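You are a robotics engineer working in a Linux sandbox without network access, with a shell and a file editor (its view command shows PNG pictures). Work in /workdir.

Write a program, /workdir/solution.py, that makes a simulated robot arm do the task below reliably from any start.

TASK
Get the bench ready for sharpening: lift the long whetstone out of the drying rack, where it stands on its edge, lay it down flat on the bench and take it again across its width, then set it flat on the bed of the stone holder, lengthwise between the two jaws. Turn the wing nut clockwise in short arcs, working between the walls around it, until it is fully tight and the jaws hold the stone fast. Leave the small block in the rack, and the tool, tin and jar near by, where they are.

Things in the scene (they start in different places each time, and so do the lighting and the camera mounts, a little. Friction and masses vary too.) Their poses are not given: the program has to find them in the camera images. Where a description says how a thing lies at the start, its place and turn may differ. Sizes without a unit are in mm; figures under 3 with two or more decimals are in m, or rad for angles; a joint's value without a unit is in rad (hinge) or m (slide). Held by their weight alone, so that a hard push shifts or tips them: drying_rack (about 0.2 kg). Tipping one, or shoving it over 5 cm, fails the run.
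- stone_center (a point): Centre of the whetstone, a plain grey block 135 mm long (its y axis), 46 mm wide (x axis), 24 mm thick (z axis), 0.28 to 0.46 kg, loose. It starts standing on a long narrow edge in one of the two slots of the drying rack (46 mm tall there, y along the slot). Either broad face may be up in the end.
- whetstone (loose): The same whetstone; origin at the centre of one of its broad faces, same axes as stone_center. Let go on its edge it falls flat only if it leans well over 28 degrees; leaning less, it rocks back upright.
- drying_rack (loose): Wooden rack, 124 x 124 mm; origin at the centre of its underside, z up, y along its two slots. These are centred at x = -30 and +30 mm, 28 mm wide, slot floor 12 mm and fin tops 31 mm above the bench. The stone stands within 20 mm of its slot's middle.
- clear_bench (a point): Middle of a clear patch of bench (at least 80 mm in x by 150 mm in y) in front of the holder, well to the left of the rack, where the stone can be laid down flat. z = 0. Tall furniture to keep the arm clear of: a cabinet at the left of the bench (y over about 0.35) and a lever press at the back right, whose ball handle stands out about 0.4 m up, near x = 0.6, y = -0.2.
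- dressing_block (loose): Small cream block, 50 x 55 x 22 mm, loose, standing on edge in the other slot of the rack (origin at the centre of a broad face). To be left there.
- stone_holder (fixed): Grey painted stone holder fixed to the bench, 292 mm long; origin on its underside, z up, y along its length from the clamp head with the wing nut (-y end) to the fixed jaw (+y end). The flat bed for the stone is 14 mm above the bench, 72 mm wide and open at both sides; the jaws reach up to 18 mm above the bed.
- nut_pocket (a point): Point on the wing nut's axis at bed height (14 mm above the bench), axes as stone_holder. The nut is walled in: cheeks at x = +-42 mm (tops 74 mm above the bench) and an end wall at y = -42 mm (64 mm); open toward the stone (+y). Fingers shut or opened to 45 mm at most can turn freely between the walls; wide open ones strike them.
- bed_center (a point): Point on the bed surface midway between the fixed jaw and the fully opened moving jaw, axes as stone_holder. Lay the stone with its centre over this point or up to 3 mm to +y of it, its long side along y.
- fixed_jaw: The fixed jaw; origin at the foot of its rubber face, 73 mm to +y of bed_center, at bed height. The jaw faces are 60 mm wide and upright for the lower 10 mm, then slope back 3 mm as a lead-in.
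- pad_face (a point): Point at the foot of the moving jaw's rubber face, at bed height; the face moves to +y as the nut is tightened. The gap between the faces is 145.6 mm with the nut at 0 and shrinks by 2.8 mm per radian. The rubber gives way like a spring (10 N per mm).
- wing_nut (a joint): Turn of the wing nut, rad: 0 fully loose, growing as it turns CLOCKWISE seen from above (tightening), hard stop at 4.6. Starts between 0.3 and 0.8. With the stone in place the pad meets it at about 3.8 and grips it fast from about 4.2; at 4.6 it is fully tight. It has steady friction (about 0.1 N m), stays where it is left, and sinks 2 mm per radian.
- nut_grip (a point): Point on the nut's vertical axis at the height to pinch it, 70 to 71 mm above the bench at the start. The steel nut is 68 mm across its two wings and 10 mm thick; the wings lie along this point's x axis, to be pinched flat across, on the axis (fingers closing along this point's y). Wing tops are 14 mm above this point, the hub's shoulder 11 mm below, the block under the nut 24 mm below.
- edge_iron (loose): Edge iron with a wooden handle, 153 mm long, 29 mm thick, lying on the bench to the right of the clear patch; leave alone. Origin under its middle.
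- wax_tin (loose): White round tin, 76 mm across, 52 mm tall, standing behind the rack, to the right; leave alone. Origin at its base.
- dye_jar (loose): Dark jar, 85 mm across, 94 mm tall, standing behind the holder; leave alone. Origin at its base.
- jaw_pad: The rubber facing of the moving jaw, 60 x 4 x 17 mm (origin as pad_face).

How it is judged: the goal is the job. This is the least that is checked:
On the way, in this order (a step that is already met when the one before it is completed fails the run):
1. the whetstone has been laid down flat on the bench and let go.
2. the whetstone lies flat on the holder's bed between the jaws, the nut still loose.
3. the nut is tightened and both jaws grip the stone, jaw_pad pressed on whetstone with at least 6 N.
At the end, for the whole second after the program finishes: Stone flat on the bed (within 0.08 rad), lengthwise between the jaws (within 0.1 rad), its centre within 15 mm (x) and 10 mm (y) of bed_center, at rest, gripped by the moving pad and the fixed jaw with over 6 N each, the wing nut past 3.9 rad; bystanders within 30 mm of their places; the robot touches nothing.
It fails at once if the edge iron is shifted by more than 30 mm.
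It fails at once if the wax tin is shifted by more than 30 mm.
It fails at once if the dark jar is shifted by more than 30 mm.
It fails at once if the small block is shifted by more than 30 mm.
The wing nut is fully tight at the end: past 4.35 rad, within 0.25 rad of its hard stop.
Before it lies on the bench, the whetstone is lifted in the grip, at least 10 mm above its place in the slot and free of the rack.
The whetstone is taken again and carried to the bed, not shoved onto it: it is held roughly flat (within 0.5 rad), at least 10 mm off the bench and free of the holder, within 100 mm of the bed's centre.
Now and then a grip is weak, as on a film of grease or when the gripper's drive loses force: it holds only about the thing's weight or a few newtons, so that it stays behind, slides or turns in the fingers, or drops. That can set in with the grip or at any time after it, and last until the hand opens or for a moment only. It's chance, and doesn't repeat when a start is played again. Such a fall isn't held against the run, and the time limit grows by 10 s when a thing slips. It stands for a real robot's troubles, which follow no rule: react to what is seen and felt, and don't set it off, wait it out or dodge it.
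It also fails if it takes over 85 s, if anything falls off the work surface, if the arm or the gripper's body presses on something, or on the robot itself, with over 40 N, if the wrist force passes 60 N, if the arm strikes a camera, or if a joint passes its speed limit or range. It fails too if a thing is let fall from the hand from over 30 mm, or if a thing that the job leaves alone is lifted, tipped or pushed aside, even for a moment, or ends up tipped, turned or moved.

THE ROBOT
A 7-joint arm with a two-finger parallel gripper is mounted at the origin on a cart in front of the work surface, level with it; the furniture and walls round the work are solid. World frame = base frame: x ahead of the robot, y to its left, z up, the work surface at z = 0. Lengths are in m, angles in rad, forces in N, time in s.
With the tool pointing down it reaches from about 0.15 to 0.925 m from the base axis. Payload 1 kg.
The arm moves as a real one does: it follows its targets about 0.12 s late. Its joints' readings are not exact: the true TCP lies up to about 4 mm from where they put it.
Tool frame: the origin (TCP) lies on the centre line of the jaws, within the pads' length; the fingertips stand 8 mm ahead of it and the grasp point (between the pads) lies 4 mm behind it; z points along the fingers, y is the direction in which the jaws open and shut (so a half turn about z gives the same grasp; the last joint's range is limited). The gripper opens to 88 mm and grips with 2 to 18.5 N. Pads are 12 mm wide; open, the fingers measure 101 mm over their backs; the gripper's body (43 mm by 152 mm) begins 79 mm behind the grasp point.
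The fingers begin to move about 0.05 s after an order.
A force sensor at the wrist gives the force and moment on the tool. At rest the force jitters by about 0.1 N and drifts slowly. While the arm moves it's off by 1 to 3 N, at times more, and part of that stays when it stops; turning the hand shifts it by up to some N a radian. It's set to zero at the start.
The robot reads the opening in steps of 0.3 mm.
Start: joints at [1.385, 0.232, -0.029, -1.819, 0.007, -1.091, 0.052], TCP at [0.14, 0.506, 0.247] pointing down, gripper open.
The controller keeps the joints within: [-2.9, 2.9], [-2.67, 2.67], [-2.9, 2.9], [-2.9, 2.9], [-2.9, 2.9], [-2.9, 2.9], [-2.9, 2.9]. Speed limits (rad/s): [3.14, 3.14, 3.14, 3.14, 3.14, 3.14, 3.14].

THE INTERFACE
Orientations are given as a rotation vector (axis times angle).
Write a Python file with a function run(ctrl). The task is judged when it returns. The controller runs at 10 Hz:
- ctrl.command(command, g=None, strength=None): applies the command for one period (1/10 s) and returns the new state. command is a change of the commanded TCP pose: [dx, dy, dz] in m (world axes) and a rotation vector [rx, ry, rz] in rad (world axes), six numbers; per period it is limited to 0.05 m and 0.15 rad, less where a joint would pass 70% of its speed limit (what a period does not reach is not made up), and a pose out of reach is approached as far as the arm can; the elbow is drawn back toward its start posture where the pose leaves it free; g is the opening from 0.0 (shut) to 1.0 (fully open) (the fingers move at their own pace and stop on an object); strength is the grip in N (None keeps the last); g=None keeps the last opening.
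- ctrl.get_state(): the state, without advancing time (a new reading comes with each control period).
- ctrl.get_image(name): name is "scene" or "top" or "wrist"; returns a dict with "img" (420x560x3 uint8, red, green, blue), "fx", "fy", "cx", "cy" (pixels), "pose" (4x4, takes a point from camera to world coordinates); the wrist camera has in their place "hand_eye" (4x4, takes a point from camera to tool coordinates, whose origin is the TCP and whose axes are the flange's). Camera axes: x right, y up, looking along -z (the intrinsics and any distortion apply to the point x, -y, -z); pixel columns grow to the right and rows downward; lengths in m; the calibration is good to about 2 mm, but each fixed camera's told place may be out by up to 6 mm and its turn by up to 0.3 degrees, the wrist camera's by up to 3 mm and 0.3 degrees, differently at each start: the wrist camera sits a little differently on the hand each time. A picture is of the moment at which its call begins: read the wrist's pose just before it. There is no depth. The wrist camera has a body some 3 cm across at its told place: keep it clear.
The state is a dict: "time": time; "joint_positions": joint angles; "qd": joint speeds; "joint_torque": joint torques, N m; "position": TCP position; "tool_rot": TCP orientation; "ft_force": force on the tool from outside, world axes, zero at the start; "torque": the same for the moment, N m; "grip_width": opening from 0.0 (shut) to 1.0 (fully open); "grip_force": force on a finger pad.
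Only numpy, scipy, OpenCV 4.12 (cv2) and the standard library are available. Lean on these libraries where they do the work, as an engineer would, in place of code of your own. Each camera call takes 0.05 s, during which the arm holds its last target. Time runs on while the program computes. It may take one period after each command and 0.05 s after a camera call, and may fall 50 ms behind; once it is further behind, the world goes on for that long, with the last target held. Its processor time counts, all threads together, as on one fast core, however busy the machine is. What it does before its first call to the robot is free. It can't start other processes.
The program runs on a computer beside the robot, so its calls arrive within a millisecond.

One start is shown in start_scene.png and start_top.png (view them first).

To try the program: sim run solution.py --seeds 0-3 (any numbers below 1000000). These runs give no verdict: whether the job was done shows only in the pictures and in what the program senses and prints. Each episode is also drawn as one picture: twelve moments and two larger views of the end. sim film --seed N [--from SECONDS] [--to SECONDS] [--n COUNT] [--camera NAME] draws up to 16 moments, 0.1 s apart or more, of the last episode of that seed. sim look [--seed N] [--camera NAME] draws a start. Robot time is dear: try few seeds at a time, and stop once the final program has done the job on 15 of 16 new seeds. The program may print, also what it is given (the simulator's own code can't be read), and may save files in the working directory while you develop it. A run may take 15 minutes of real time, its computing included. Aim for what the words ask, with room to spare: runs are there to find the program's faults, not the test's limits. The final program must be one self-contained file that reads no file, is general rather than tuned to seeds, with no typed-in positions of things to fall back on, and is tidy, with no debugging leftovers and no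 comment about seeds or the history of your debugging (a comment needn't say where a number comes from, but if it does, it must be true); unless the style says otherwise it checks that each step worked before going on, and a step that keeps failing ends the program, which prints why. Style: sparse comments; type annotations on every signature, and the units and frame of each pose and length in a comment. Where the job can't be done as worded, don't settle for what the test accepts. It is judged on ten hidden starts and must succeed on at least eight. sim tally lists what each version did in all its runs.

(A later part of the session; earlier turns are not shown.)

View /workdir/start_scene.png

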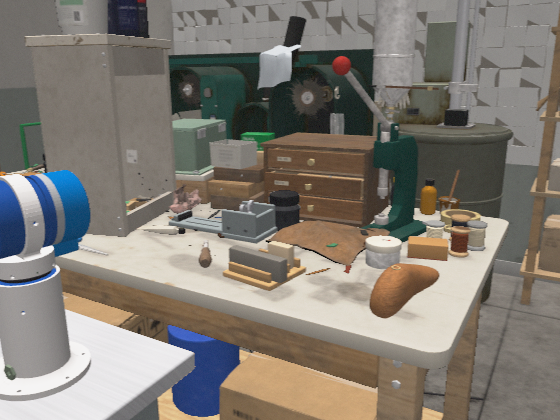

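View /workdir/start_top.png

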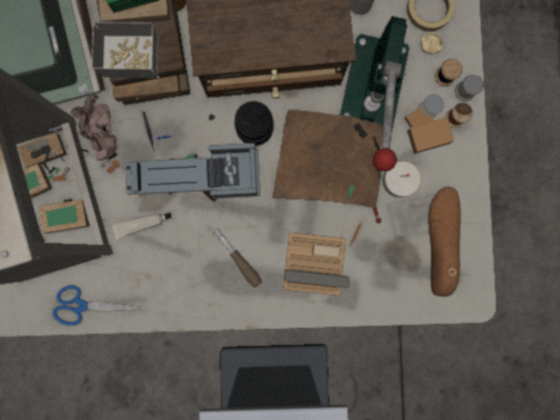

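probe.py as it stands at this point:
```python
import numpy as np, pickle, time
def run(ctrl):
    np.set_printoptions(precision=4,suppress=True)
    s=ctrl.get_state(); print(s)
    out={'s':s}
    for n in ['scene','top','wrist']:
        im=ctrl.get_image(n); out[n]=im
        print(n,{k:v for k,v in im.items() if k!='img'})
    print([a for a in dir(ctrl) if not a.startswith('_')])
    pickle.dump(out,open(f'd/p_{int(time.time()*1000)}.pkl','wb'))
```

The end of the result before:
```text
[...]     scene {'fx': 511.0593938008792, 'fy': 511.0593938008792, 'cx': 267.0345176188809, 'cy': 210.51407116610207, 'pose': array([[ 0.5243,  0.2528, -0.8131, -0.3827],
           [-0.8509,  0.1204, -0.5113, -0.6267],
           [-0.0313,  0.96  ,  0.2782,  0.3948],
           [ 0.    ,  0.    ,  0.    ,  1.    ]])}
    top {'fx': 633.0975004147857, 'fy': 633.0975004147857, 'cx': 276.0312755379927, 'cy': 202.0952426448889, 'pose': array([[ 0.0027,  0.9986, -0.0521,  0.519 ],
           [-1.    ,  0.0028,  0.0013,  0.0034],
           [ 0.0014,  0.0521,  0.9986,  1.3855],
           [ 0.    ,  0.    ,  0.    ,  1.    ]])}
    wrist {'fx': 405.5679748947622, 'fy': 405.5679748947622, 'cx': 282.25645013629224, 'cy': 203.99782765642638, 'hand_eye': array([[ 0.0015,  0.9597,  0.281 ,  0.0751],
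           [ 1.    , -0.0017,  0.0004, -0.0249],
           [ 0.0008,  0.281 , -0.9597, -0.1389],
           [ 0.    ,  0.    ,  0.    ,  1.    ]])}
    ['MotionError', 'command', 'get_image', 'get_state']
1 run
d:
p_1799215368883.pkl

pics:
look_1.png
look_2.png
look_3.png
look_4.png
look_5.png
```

```bash
cd /workdir; cat > probe.py <<'E'
import numpy as np, pickle, time
from scipy.spatial.transform import Rotation as Rot
def down(yaw): return Rot.from_euler('z',yaw)*Rot.from_euler('x',np.pi)
def run(ctrl):
    np.set_printoptions(precision=4,suppress=True)
    s=ctrl.get_state(); log=[]; ims=[]
    cur=[s['position'].copy(),Rot.from_rotvec(s['tool_rot'])]
    def snap(n,tag):
        st=ctrl.get_state(); ims.append((tag,n,st,ctrl.get_image(n)))
    def move(p,R,g=None,v=0.3,w=1.0,settle=5):
        p=np.array(p); p0,R0=cur; rv=(R*R0.inv()).as_rotvec()
        n=max(2,int(np.ceil(15*max(np.linalg.norm(p-p0)/v,np.linalg.norm(rv)/w))))
        t=np.linspace(0,1,n+1); u=np.diff(3*t*t-2*t**3)
        for k in u: log.append(ctrl.command(np.r_[(p-p0)*k,rv*k],g))
        for k in range(settle): log.append(ctrl.command(np.zeros(6),g))
        cur[:]=[p,R]; st=log[-1]
        print(round(st['time'],2),st['position']-p,(Rot.from_rotvec(st['tool_rot'])*R.inv()).as_rotvec(),st['joint_positions'],st['ft_force'],st['torque'])
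    for n in ['scene','top','wrist']: snap(n,'start')
    h=np.pi/2
    move([0.40,0.2,0.2],down(h)); snap('wrist','patch')
    move([0.40,0.2,0.15],Rot.from_euler('y',-0.87)*down(h)); snap('scene','tilt'); snap('top','tilt')
    move([0.40,0.2,0.2],down(h))
    move([0.43,-0.09,0.17],down(h)); snap('wrist','rack');snap('top','rack')
    move([0.62,0.08,0.16],down(h)); snap('wrist','nut')
    move([0.62,0.2,0.14],down(h)); snap('wrist','bed');snap('top','bed');snap('scene','bed')
    move([0.60,0.17,0.2],down(0)); snap('wrist','h0')
    move([0.62,0.12,0.16],down(-h),g=0.5); snap('wrist','h1')
    move([0.62,0.12,0.16],down(-h),g=0.0,settle=10); snap('wrist','h2')
    pickle.dump((log,ims),open(f'd/q_{int(time.time()*1000)}.pkl','wb'))
E
sim run probe.py --seeds 0-1; ls d pics
```

```text
seed 0: ran (20.45 s)
  peaks (forces smoothed over 0.04 s; joint_speed as a share of its limit): {'wrist_N': 0.53, 'joint_speed': 0.69}
  printed:
    2.75 [0.0007 0.0009 0.0006] [ 0.0014 -0.0001  0.0007] [ 0.7428  0.1771 -0.2317 -2.0162  0.0511 -0.9528 -1.0864] [-0.4543  0.2094 -0.2779] [ 0.0104  0.0206 -0.0027]
    4.7 [ 0.0047 -0.0048  0.0085] [-0.0106  0.1083 -0.0171] [ 1.0504  0.1373 -0.345  -2.5214 -1.7992 -0.4571  0.8474] [-0.3784  0.1263 -0.0536] [0.0101 0.2406 0.0063]
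    6.7 [ 0.0075 -0.0091  0.0042] [-0.0364  0.012  -0.0056] [ 0.6504  0.1746 -0.1417 -2.007  -0.0016 -0.9901 -1.0538] [-0.2509  0.1422 -0.0191] [ 0.0193 -0.0018 -0.0026]
    8.7 [ 0.0088 -0.0091  0.0043] [-0.0371  0.0111 -0.0054] [ 0.1001  0.2234 -0.2587 -2.0391  0.0236 -0.8919 -1.7329] [-0.3266  0.0236  0.001 ] [0.0149 0.0125 0.0057]
    10.6 [ 0.0078 -0.0088  0.0037] [-0.037   0.0124 -0.0057] [ 0.2137  0.5051 -0.0509 -1.6325 -0.0114 -1.0231 -1.3902] [-0.1674  0.028   0.1567] [ 0.0145  0.0054 -0.0006]
    11.85 [ 0.0078 -0.0087  0.0043] [-0.0368  0.0114 -0.0056] [ 0.3574  0.5593 -0.002  -1.5864 -0.0345 -1.0196 -1.191 ] [-0.4038 -0.0412  0.0226] [ 0.0207 -0.0024 -0.0033]
    14.9 [ 0.0079 -0.0092  0.0042] [ 0.0116  0.037  -0.0065] [ 0.4184  0.4901 -0.1705 -1.5655  0.1119 -1.1272  0.223 ] [ 0.9326 -1.2122 -0.1174] [-0.0453 -0.0535 -0.0168]
    17.85 [ 0.0079 -0.0092  0.0041] [ 0.0368 -0.0115 -0.0064] [ 0.3658  0.5322 -0.2231 -1.6078  0.1744 -1.0015  1.6575] [-0.3417 -2.4777 -0.3681] [-0.0947  0.014  -0.0205]
    19.1 [ 0.0079 -0.0092  0.0042] [ 0.0368 -0.0117 -0.0063] [ 0.2985  0.5116 -0.126  -1.6238  0.1139 -0.994   1.7048] [-0.1018 -2.5855 -0.0859] [-0.0966  0.0092 -0.0249]
seed 1: ran (20.45 s)
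  peaks (forces smoothed over 0.04 s; joint_speed as a share of its limit): {'wrist_N': 0.53, 'joint_speed': 0.69}
  printed:
    2.75 [0.0007 0.0009 0.0006] [ 0.0014 -0.0001  0.0007] [ 0.7428  0.1771 -0.2317 -2.0162  0.0511 -0.9528 -1.0864] [0.2021 0.2314 0.0856] [ 0.0029 -0.0073  0.0036]
    4.7 [ 0.0047 -0.0048  0.0085] [-0.0106  0.1082 -0.0172] [ 1.0504  0.1372 -0.345  -2.5214 -1.7992 -0.4572  0.8474] [-0.6345  0.0957  0.2173] [0.01   0.2154 0.0159]
    6.7 [ 0.0075 -0.0091  0.0042] [-0.0364  0.012  -0.0056] [ 0.6504  0.1746 -0.1417 -2.007  -0.0016 -0.9901 -1.0537] [0.0803 0.1166 0.0014] [ 0.0287 -0.0153 -0.0006]
    8.7 [ 0.0088 -0.0091  0.0043] [-0.0371  0.0111 -0.0054] [ 0.1001  0.2234 -0.2587 -2.0392  0.0236 -0.8919 -1.7329] [0.0827 0.294  0.0323] [ 0.0089 -0.0048 -0.0097]
    10.6 [ 0.0078 -0.0088  0.0037] [-0.037   0.0124 -0.0057] [ 0.2137  0.5051 -0.0509 -1.6325 -0.0114 -1.0231 -1.3902] [0.4718 0.1619 0.0247] [0.0092 0.0088 0.0092]
    11.85 [ 0.0078 -0.0087  0.0044] [-0.0368  0.0113 -0.0056] [ 0.3574  0.5593 -0.002  -1.5865 -0.0345 -1.0196 -1.191 ] [0.2293 0.0838 0.0986] [ 0.0206 -0.0031 -0.0131]
    14.9 [ 0.0079 -0.0092  0.0042] [ 0.0116  0.0371 -0.0065] [ 0.4184  0.4901 -0.1705 -1.5655  0.1119 -1.1272  0.223 ] [-0.9597  0.2499 -0.0688] [-0.0009 -0.0083  0.0027]
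    17.85 [ 0.0079 -0.0092  0.0041] [ 0.0368 -0.0115 -0.0064] [ 0.3658  0.5322 -0.2231 -1.6078  0.1744 -1.0015  1.6576] [-1.0352  1.4054  0.1137] [-0.0039 -0.005  -0.0224]
    19.1 [ 0.0079 -0.0092  0.0042] [ 0.0368 -0.0117 -0.0064] [ 0.2985  0.5116 -0.126  -1.6238  0.1139 -0.994   1.7048] [-1.1607  1.4631  0.0714] [-0.0022  0.0095 -0.0268]
seed 0 drawn, picture: /workdir/pics/film_3_0.png
seed 1 drawn, picture: /workdir/pics/film_3_1.png
2 run
d:
p_1799215368883.pkl
q_1799215520096.pkl
q_1799215522310.pkl

pics:
film_3_0.png
film_3_1.png
look_1.png
look_2.png
look_3.png
look_4.png
look_5.png
```

```bash
cd /workdir; python3 -c "
import cv2,numpy as np,pickle,glob
for j,f in enumerate(sorted(glob.glob('d/q_*'))):
    log,ims=pickle.load(open(f,'rb'))
    L=[cv2.putText(i[3]['img'][:,:,::-1].copy(),i[0],(5,20),0,.7,(0,255,255),2) for i in ims[3:]]
    L+= [L[0]*0]*(12-len(L))
    cv2.imwrite(f'm{j}.png',np.vstack([np.hstack(L[k:k+3]) for k in range(0,12,3)]))
"
```

View /workdir/m0.png

View /workdir/m1.png

View /workdir/pics/film_3_0.png

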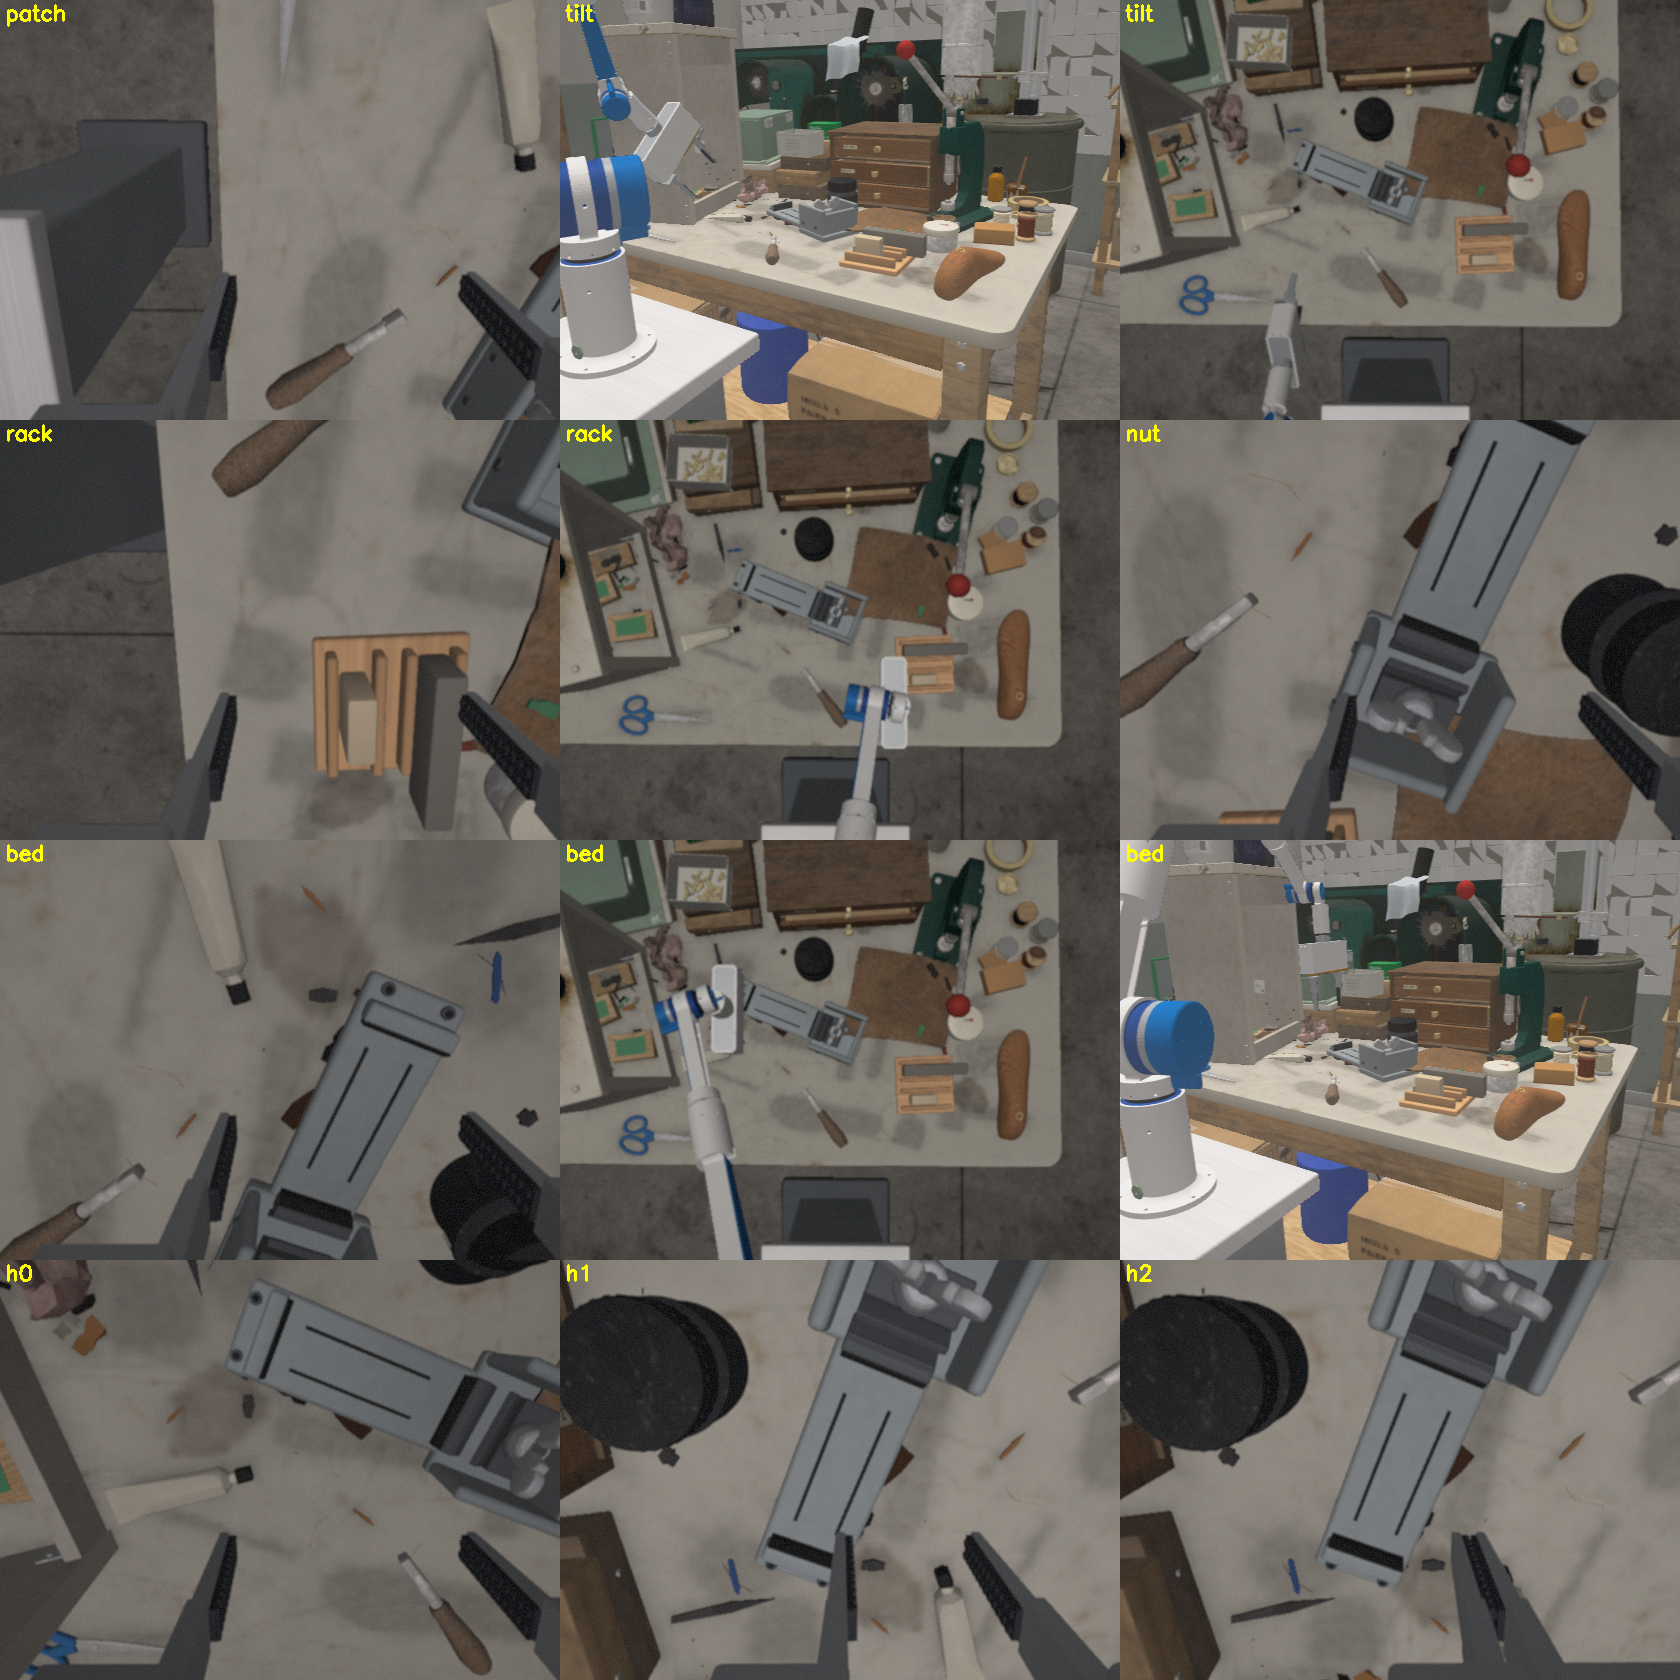

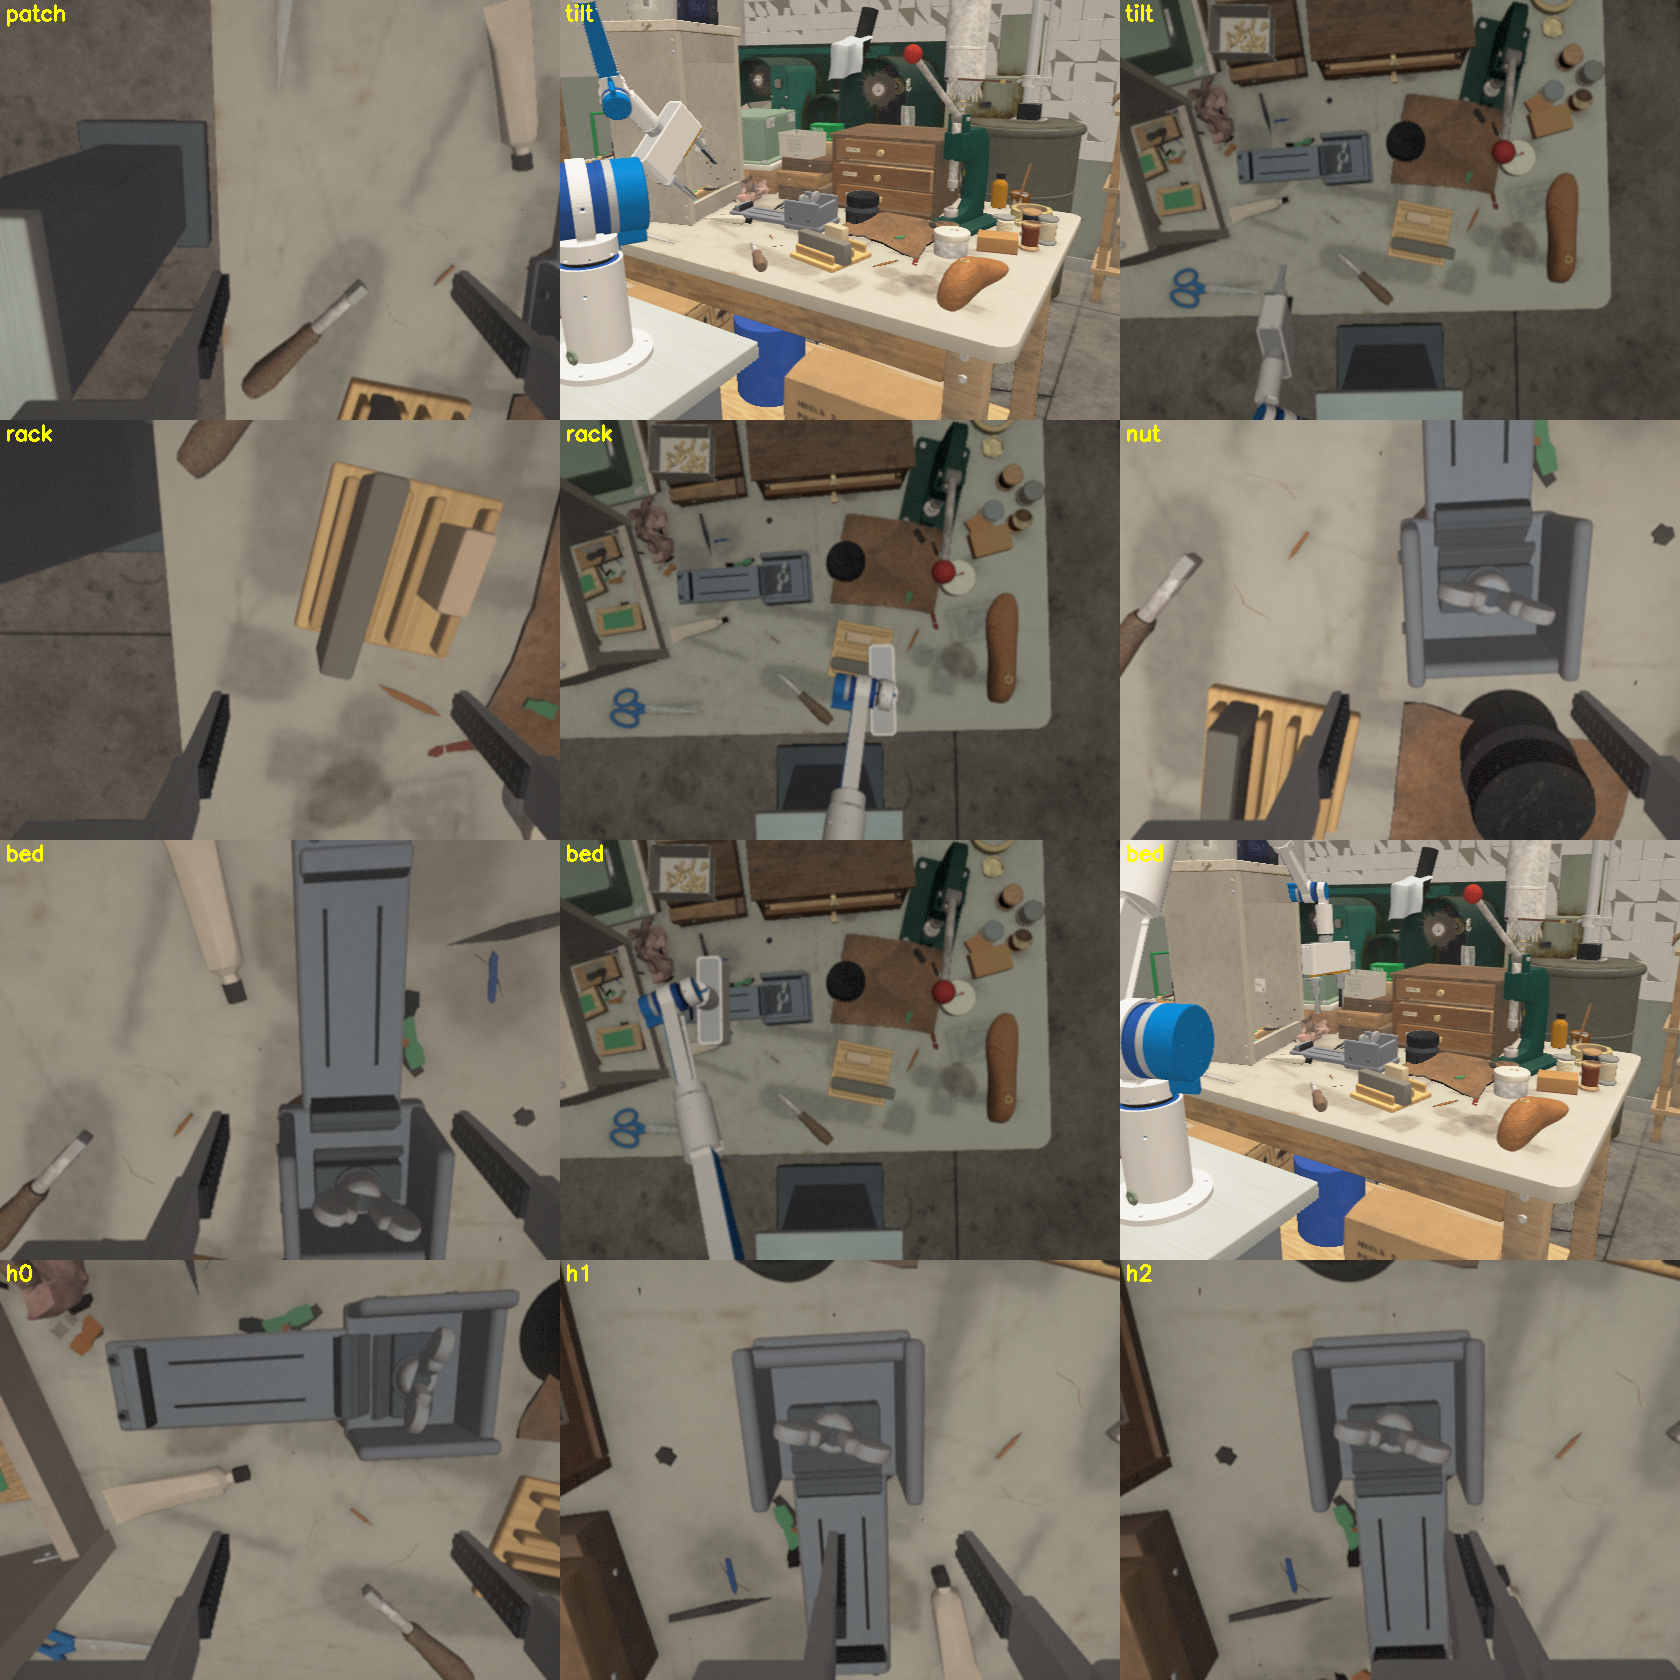

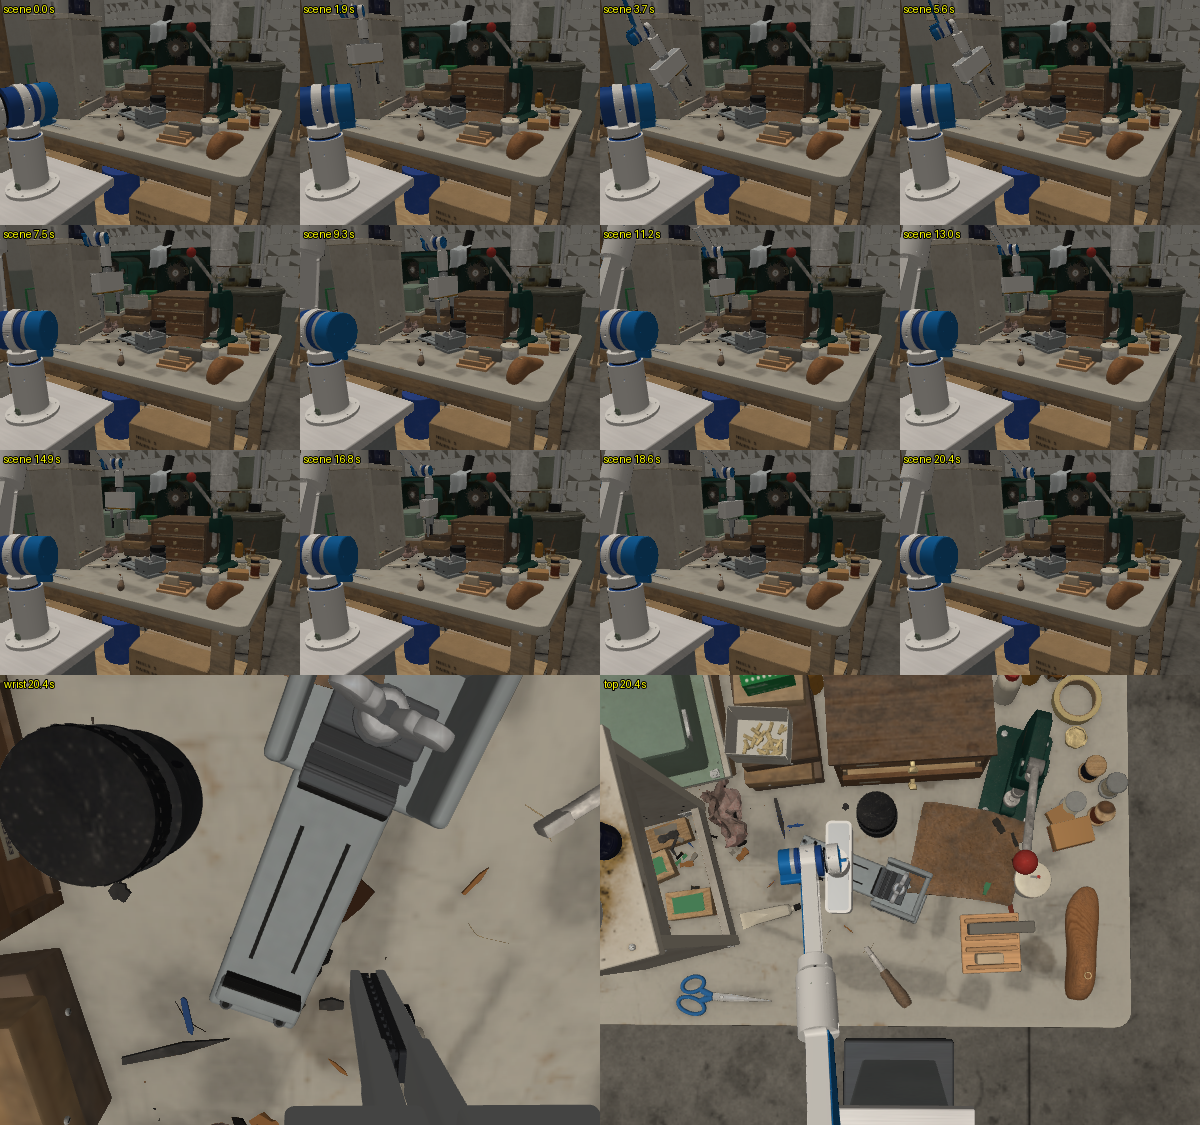

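```bash
cd /workdir; cat > kin.py <<'E'
import numpy as np,pickle,glob
from scipy.spatial.transform import Rotation as Rot
from scipy.optimize import least_squares
np.set_printoptions(precision=4,suppress=True,linewidth=150)
log,ims=pickle.load(open(sorted(glob.glob('d/q_*'))[0],'rb'))
Q=np.array([s['joint_positions'] for s in log]);P=np.array([s['position'] for s in log]);R=Rot.from_rotvec([s['tool_rot'] for s in log])
import itertools
best=[]
for sg in itertools.product([1,-1],repeat=4):
  for off in [0,np.pi]:
    sgn=[1,1,sg[0],-1,sg[1],sg[2],sg[3]]
    r=Rot.identity(len(Q));fr=[]
    for k,a in enumerate('zyzyzyz'):
        r=r*Rot.from_euler(a,Q[:,k]*sgn[k]);fr.append(r)
    r=r*Rot.from_euler('z',off)
    best.append((np.mean((r*R.inv()).magnitude()),sgn,off,fr))
e,sgn,off,fr=min(best,key=lambda b:b[0]);print(e,sgn,off)
A=np.concatenate([np.tile(np.eye(3),(len(Q),1,1))]+[f.as_matrix() for f in fr],2)
cols=[2,8,9,14,15,20,21,22]
for cols in ([2,8,14,20],[2,8,9,14,15,20,21,22,7,13,19]):
  x,res,*_=np.linalg.lstsq(A[:,:,cols].reshape(-1,len(cols)),P.ravel(),rcond=None);print(x,np.abs(A[:,:,cols]@x-P).max())
for s in log[:50]: print(round(s['time'],2),s['position'],s['ft_force'],s['joint_positions'])
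print([ (round(s['time'],1),round(s['grip_width'],3),round(s['grip_force'],2)) for s in log[-42:]])
E
python3 kin.py
python3 -c "
import cv2,numpy as np,pickle,glob
fs=sorted(glob.glob('d/q_*'))
a=pickle.load(open(fs[0],'rb'))[1];b=pickle.load(open(fs[1],'rb'))[1]
g=lambda L,t:[i[3]['img'][:,:,::-1] for i in L if i[0]==t and i[1]=='wrist'][0]
z=lambda im,x,y:cv2.resize(im[y:y+220,x:x+220],None,fx=4,fy=4,interpolation=cv2.INTER_CUBIC)
o=np.vstack([np.hstack([z(g(b,'nut'),270,60),z(g(b,'h1'),160,60)]),np.hstack([z(g(a,'nut'),190,180),z(g(b,'h0'),320,10)])])
cv2.imwrite('m.png',cv2.convertScaleAbs(o,alpha=1.6))"
```

View /workdir/m.png

```text
4.2753888534290876e-16 [1, 1, 1, -1, 1, -1, 1] 3.141592653589793
[0.2945 0.4822 0.4625 0.3007] 0.03444310018350355
[ 0.2298  0.5207  0.      0.4585  0.      0.2787 -0.     -0.      0.0644 -0.0603 -0.0351] 1.1102230246251565e-15
0.25 [0.1398 0.5056 0.2458] [-0.073  -0.0778  0.0058] [ 1.3845  0.2322 -0.0286 -1.8203  0.0076 -1.0909  0.0512]
0.35 [0.1408 0.5045 0.2455] [-0.2317  0.9775  0.4104] [ 1.3823  0.2307 -0.0288 -1.8228  0.0077 -1.0891  0.0441]
0.45 [0.1453 0.4991 0.2448] [0.0242 0.3293 0.4836] [ 1.3751  0.2248 -0.0328 -1.8322  0.0086 -1.0853  0.0276]
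0.55 [0.1532 0.4901 0.2437] [-0.3354  0.4613 -0.8449] [ 1.3627  0.2155 -0.0402 -1.8471  0.0098 -1.0795  0.0008]
0.65 [0.1635 0.4783 0.2421] [-0.5012  1.1064  0.1293] [ 1.3459  0.2041 -0.0496 -1.8659  0.0114 -1.0721 -0.0357]
0.75 [0.1757 0.4641 0.2401] [-1.4929 -0.5094  0.6677] [ 1.3249  0.1913 -0.061  -1.8874  0.0132 -1.0633 -0.0814]
0.85 [0.1898 0.4476 0.2376] [-0.0763 -0.7468  0.1656] [ 1.2998  0.1778 -0.0747 -1.9106  0.0151 -1.0536 -0.1356]
0.95 [0.2055 0.4293 0.235 ] [-0.7267 -0.6306 -0.6356] [ 1.2709  0.1645 -0.0906 -1.9341  0.0171 -1.0435 -0.1975]
1.05 [0.2223 0.4096 0.232 ] [-0.311   0.3279  0.2843] [ 1.2382  0.1523 -0.1084 -1.9567  0.0191 -1.0332 -0.2664]
1.15 [0.2401 0.3888 0.2289] [ 0.2886  0.2477 -0.0459] [ 1.2021  0.142  -0.1277 -1.9775  0.0212 -1.023  -0.3412]
1.25 [0.2584 0.3674 0.2258] [-0.5901  0.2566  0.008 ] [ 1.1631  0.1342 -0.148  -1.9954  0.0235 -1.013  -0.4207]
1.35 [0.2768 0.3457 0.2225] [-0.727   0.9675 -1.3504] [ 1.1215  0.1295 -0.1686 -2.0099  0.0262 -1.0034 -0.5034]
1.45 [0.2952 0.3241 0.2193] [-0.3428 -0.9105 -0.099 ] [ 1.0779  0.1282 -0.1889 -2.0207  0.0293 -0.9944 -0.5877]
1.55 [0.313  0.3031 0.2168] [-0.4389  0.712   0.2594] [ 1.0331  0.1284 -0.2079 -2.0277  0.0329 -0.9861 -0.6718]
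1.65 [0.3301 0.2829 0.2142] [-0.0591  0.7453  0.9436] [ 0.988   0.1322 -0.2249 -2.0311  0.0371 -0.9786 -0.7536]
1.75 [0.346  0.2641 0.2114] [-0.1911  0.7881 -0.2967] [ 0.9437  0.1391 -0.2392 -2.0316  0.0417 -0.9719 -0.8308]
1.85 [0.3597 0.2463 0.2081] [ 0.228  -0.1283 -0.526 ] [ 0.9014  0.1475 -0.2503 -2.0315  0.0463 -0.9664 -0.9014]
1.95 [0.3719 0.231  0.2055] [ 0.742   0.004  -0.4127] [ 0.8624  0.1563 -0.258  -2.0289  0.0505 -0.9618 -0.9631]
2.05 [0.3825 0.2186 0.2037] [0.5776 0.0958 0.0249] [ 0.8282  0.1645 -0.2624 -2.0247  0.054  -0.9583 -1.0141]
2.15 [0.3906 0.209  0.2022] [-0.6622  0.473  -0.469 ] [ 0.8     0.1711 -0.2635 -2.021   0.0564 -0.9557 -1.0526]
2.25 [0.3963 0.202  0.2014] [-0.1643 -0.0649  0.2934] [ 0.7794  0.1756 -0.2635 -2.0182  0.0574 -0.9541 -1.077 ]
2.35 [0.3991 0.1994 0.201 ] [-0.2633 -0.0935 -0.0935] [ 0.7667  0.1776 -0.2593 -2.0165  0.0574 -0.9533 -1.0875]
2.45 [0.3997 0.1997 0.2008] [-0.535   0.3193 -0.2382] [ 0.7595  0.1778 -0.2516 -2.0162  0.0562 -0.953  -1.0895]
2.55 [0.4    0.2003 0.2006] [-0.4568  0.0281 -0.2318] [ 0.7538  0.1778 -0.2444 -2.0162  0.0544 -0.9529 -1.0895]
2.65 [0.4003 0.2007 0.2004] [-0.185   0.0914 -0.143 ] [ 0.7483  0.1778 -0.2378 -2.0162  0.0527 -0.9528 -1.088 ]
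2.75 [0.4007 0.2009 0.2006] [-0.4543  0.2094 -0.2779] [ 0.7428  0.1771 -0.2317 -2.0162  0.0511 -0.9528 -1.0864]
2.9 [0.401  0.2008 0.2007] [-0.0997 -0.1065 -0.0002] [ 0.7374  0.1745 -0.225  -2.0185  0.0475 -0.9496 -1.0827]
3.0 [0.4014 0.2002 0.1999] [-0.4427 -0.5597  0.1599] [ 0.738   0.1689 -0.2214 -2.028   0.0366 -0.933  -1.0708]
3.1 [0.4016 0.1995 0.1979] [0.1462 0.6444 0.2465] [ 0.7473  0.1566 -0.2193 -2.0498  0.0116 -0.8955 -1.0431]
3.2 [0.4017 0.1992 0.195 ] [-0.4856 -0.3511  0.0553] [ 0.7671  0.139  -0.2189 -2.0839 -0.0318 -0.8364 -0.9949]
3.3 [0.4015 0.1998 0.1912] [-0.1834 -0.1709 -0.1254] [ 0.7967  0.1184 -0.2193 -2.1291 -0.0992 -0.7597 -0.9199]
3.4 [0.4017 0.1995 0.1868] [-0.6799 -0.341   0.4705] [ 0.836   0.0982 -0.2251 -2.1837 -0.2004 -0.671  -0.8081]
3.5 [0.402  0.1985 0.1821] [ 0.086   0.3904 -0.5205] [ 0.8842  0.0822 -0.2387 -2.245  -0.347  -0.5794 -0.6483]
3.6 [0.4021 0.1976 0.1775] [-0.911   0.1899 -0.8548] [ 0.9376  0.0743 -0.262  -2.3053 -0.5353 -0.5003 -0.4473]
3.7 [0.4027 0.1968 0.1743] [-0.4681 -0.1862  0.0982] [ 0.9866  0.0743 -0.2919 -2.3547 -0.7408 -0.446  -0.2321]
3.8 [0.4039 0.1962 0.1719] [-0.0618 -0.1909  0.2769] [ 1.0296  0.0806 -0.3253 -2.394  -0.953  -0.4133 -0.0133]
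3.9 [0.4049 0.1955 0.1692] [-0.1137 -0.2809 -0.5969] [ 1.0662  0.0924 -0.3588 -2.4273 -1.1678 -0.3976  0.2063]
4.0 [0.4053 0.1952 0.1663] [-0.8681  0.5756 -0.1506] [ 1.095   0.1077 -0.388  -2.457  -1.3834 -0.3966  0.4262]
4.1 [0.4049 0.1948 0.1629] [-0.1386 -0.3101 -0.132 ] [ 1.1111  0.1246 -0.4056 -2.4841 -1.5807 -0.4105  0.6274]
4.2 [0.4042 0.1947 0.1602] [-0.0733 -0.2388  0.1257] [ 1.1102  0.1368 -0.4057 -2.5037 -1.714  -0.4296  0.7636]
4.3 [0.404  0.195  0.1591] [-0.1737 -0.0138 -0.034 ] [ 1.1001  0.1413 -0.3956 -2.5136 -1.7757 -0.4425  0.8266]
4.4 [0.4043 0.1955 0.159 ] [-0.54    0.1714 -0.0441] [ 1.0875  0.1414 -0.3824 -2.5169 -1.7938 -0.4488  0.8444]
4.5 [0.4046 0.1955 0.1586] [-0.1384  0.0867 -0.1443] [ 1.0746  0.1412 -0.3694 -2.5184 -1.7981 -0.4523  0.8478]
4.6 [0.4047 0.1954 0.1585] [-0.1507  0.1696 -0.1199] [ 1.0622  0.1395 -0.3569 -2.5199 -1.799  -0.4549  0.8479]
4.7 [0.4047 0.1952 0.1585] [-0.3784  0.1263 -0.0536] [ 1.0504  0.1373 -0.345  -2.5214 -1.7992 -0.4571  0.8474]
4.9 [0.4045 0.1945 0.1585] [ 0.0121 -0.1046 -0.0149] [ 1.0364  0.1339 -0.331  -2.5227 -1.7914 -0.4585  0.8367]
5.0 [0.4033 0.1933 0.158 ] [-0.2058 -0.1689 -0.234 ] [ 1.0293  0.1279 -0.324  -2.5194 -1.7443 -0.4489  0.7869]
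5.1 [0.4033 0.1924 0.1595] [-0.888   0.1171 -0.8456] [ 1.0212  0.1156 -0.3159 -2.5041 -1.6272 -0.4303  0.6657]
5.2 [0.404  0.1919 0.1628] [-0.3013 -0.6379 -0.6317] [ 1.0109  0.1003 -0.3052 -2.4778 -1.4432 -0.4138  0.4784]
5.3 [0.4049 0.1915 0.1664] [ 0.0793 -0.011  -0.5127] [ 0.9954  0.0878 -0.2905 -2.4459 -1.2346 -0.411   0.2669]
[(14.9, 1.001, 0.0), (15.1, 0.952, 0.0), (15.2, 0.771, 0.0), (15.2, 0.567, 0.0), (15.3, 0.51, 0.0), (15.4, 0.503, 0.0), (15.6, 0.499, 0.0), (15.7, 0.499, 0.0), (15.8, 0.499, 0.0), (15.8, 0.499, 0.0), (15.9, 0.499, 0.0), (16.1, 0.499, 0.0), (16.1, 0.499, 0.0), (16.2, 0.499, 0.0), (16.4, 0.499, 0.0), (16.4, 0.499, 0.0), (16.6, 0.499, 0.0), (16.6, 0.499, 0.0), (16.8, 0.499, 0.0), (16.9, 0.499, 0.0), (16.9, 0.499, 0.0), (17.1, 0.499, 0.0), (17.1, 0.499, 0.0), (17.2, 0.499, 0.0), (17.4, 0.499, 0.0), (17.4, 0.499, 0.0), (17.6, 0.499, 0.0), (17.6, 0.499, 0.0), (17.8, 0.499, 0.0), (17.9, 0.499, 0.0), (18.0, 0.453, 0.0), (18.1, 0.268, 0.0), (18.2, 0.068, 0.0), (18.3, 0.008, 0.0), (18.4, 0.004, 0.0), (18.5, 0.004, 0.0), (18.6, 0.004, 0.0), (18.7, 0.004, 0.0), (18.8, 0.004, 0.0), (18.9, 0.004, 0.0), (19.0, 0.004, 0.0), (19.1, 0.004, 0.0)]
```

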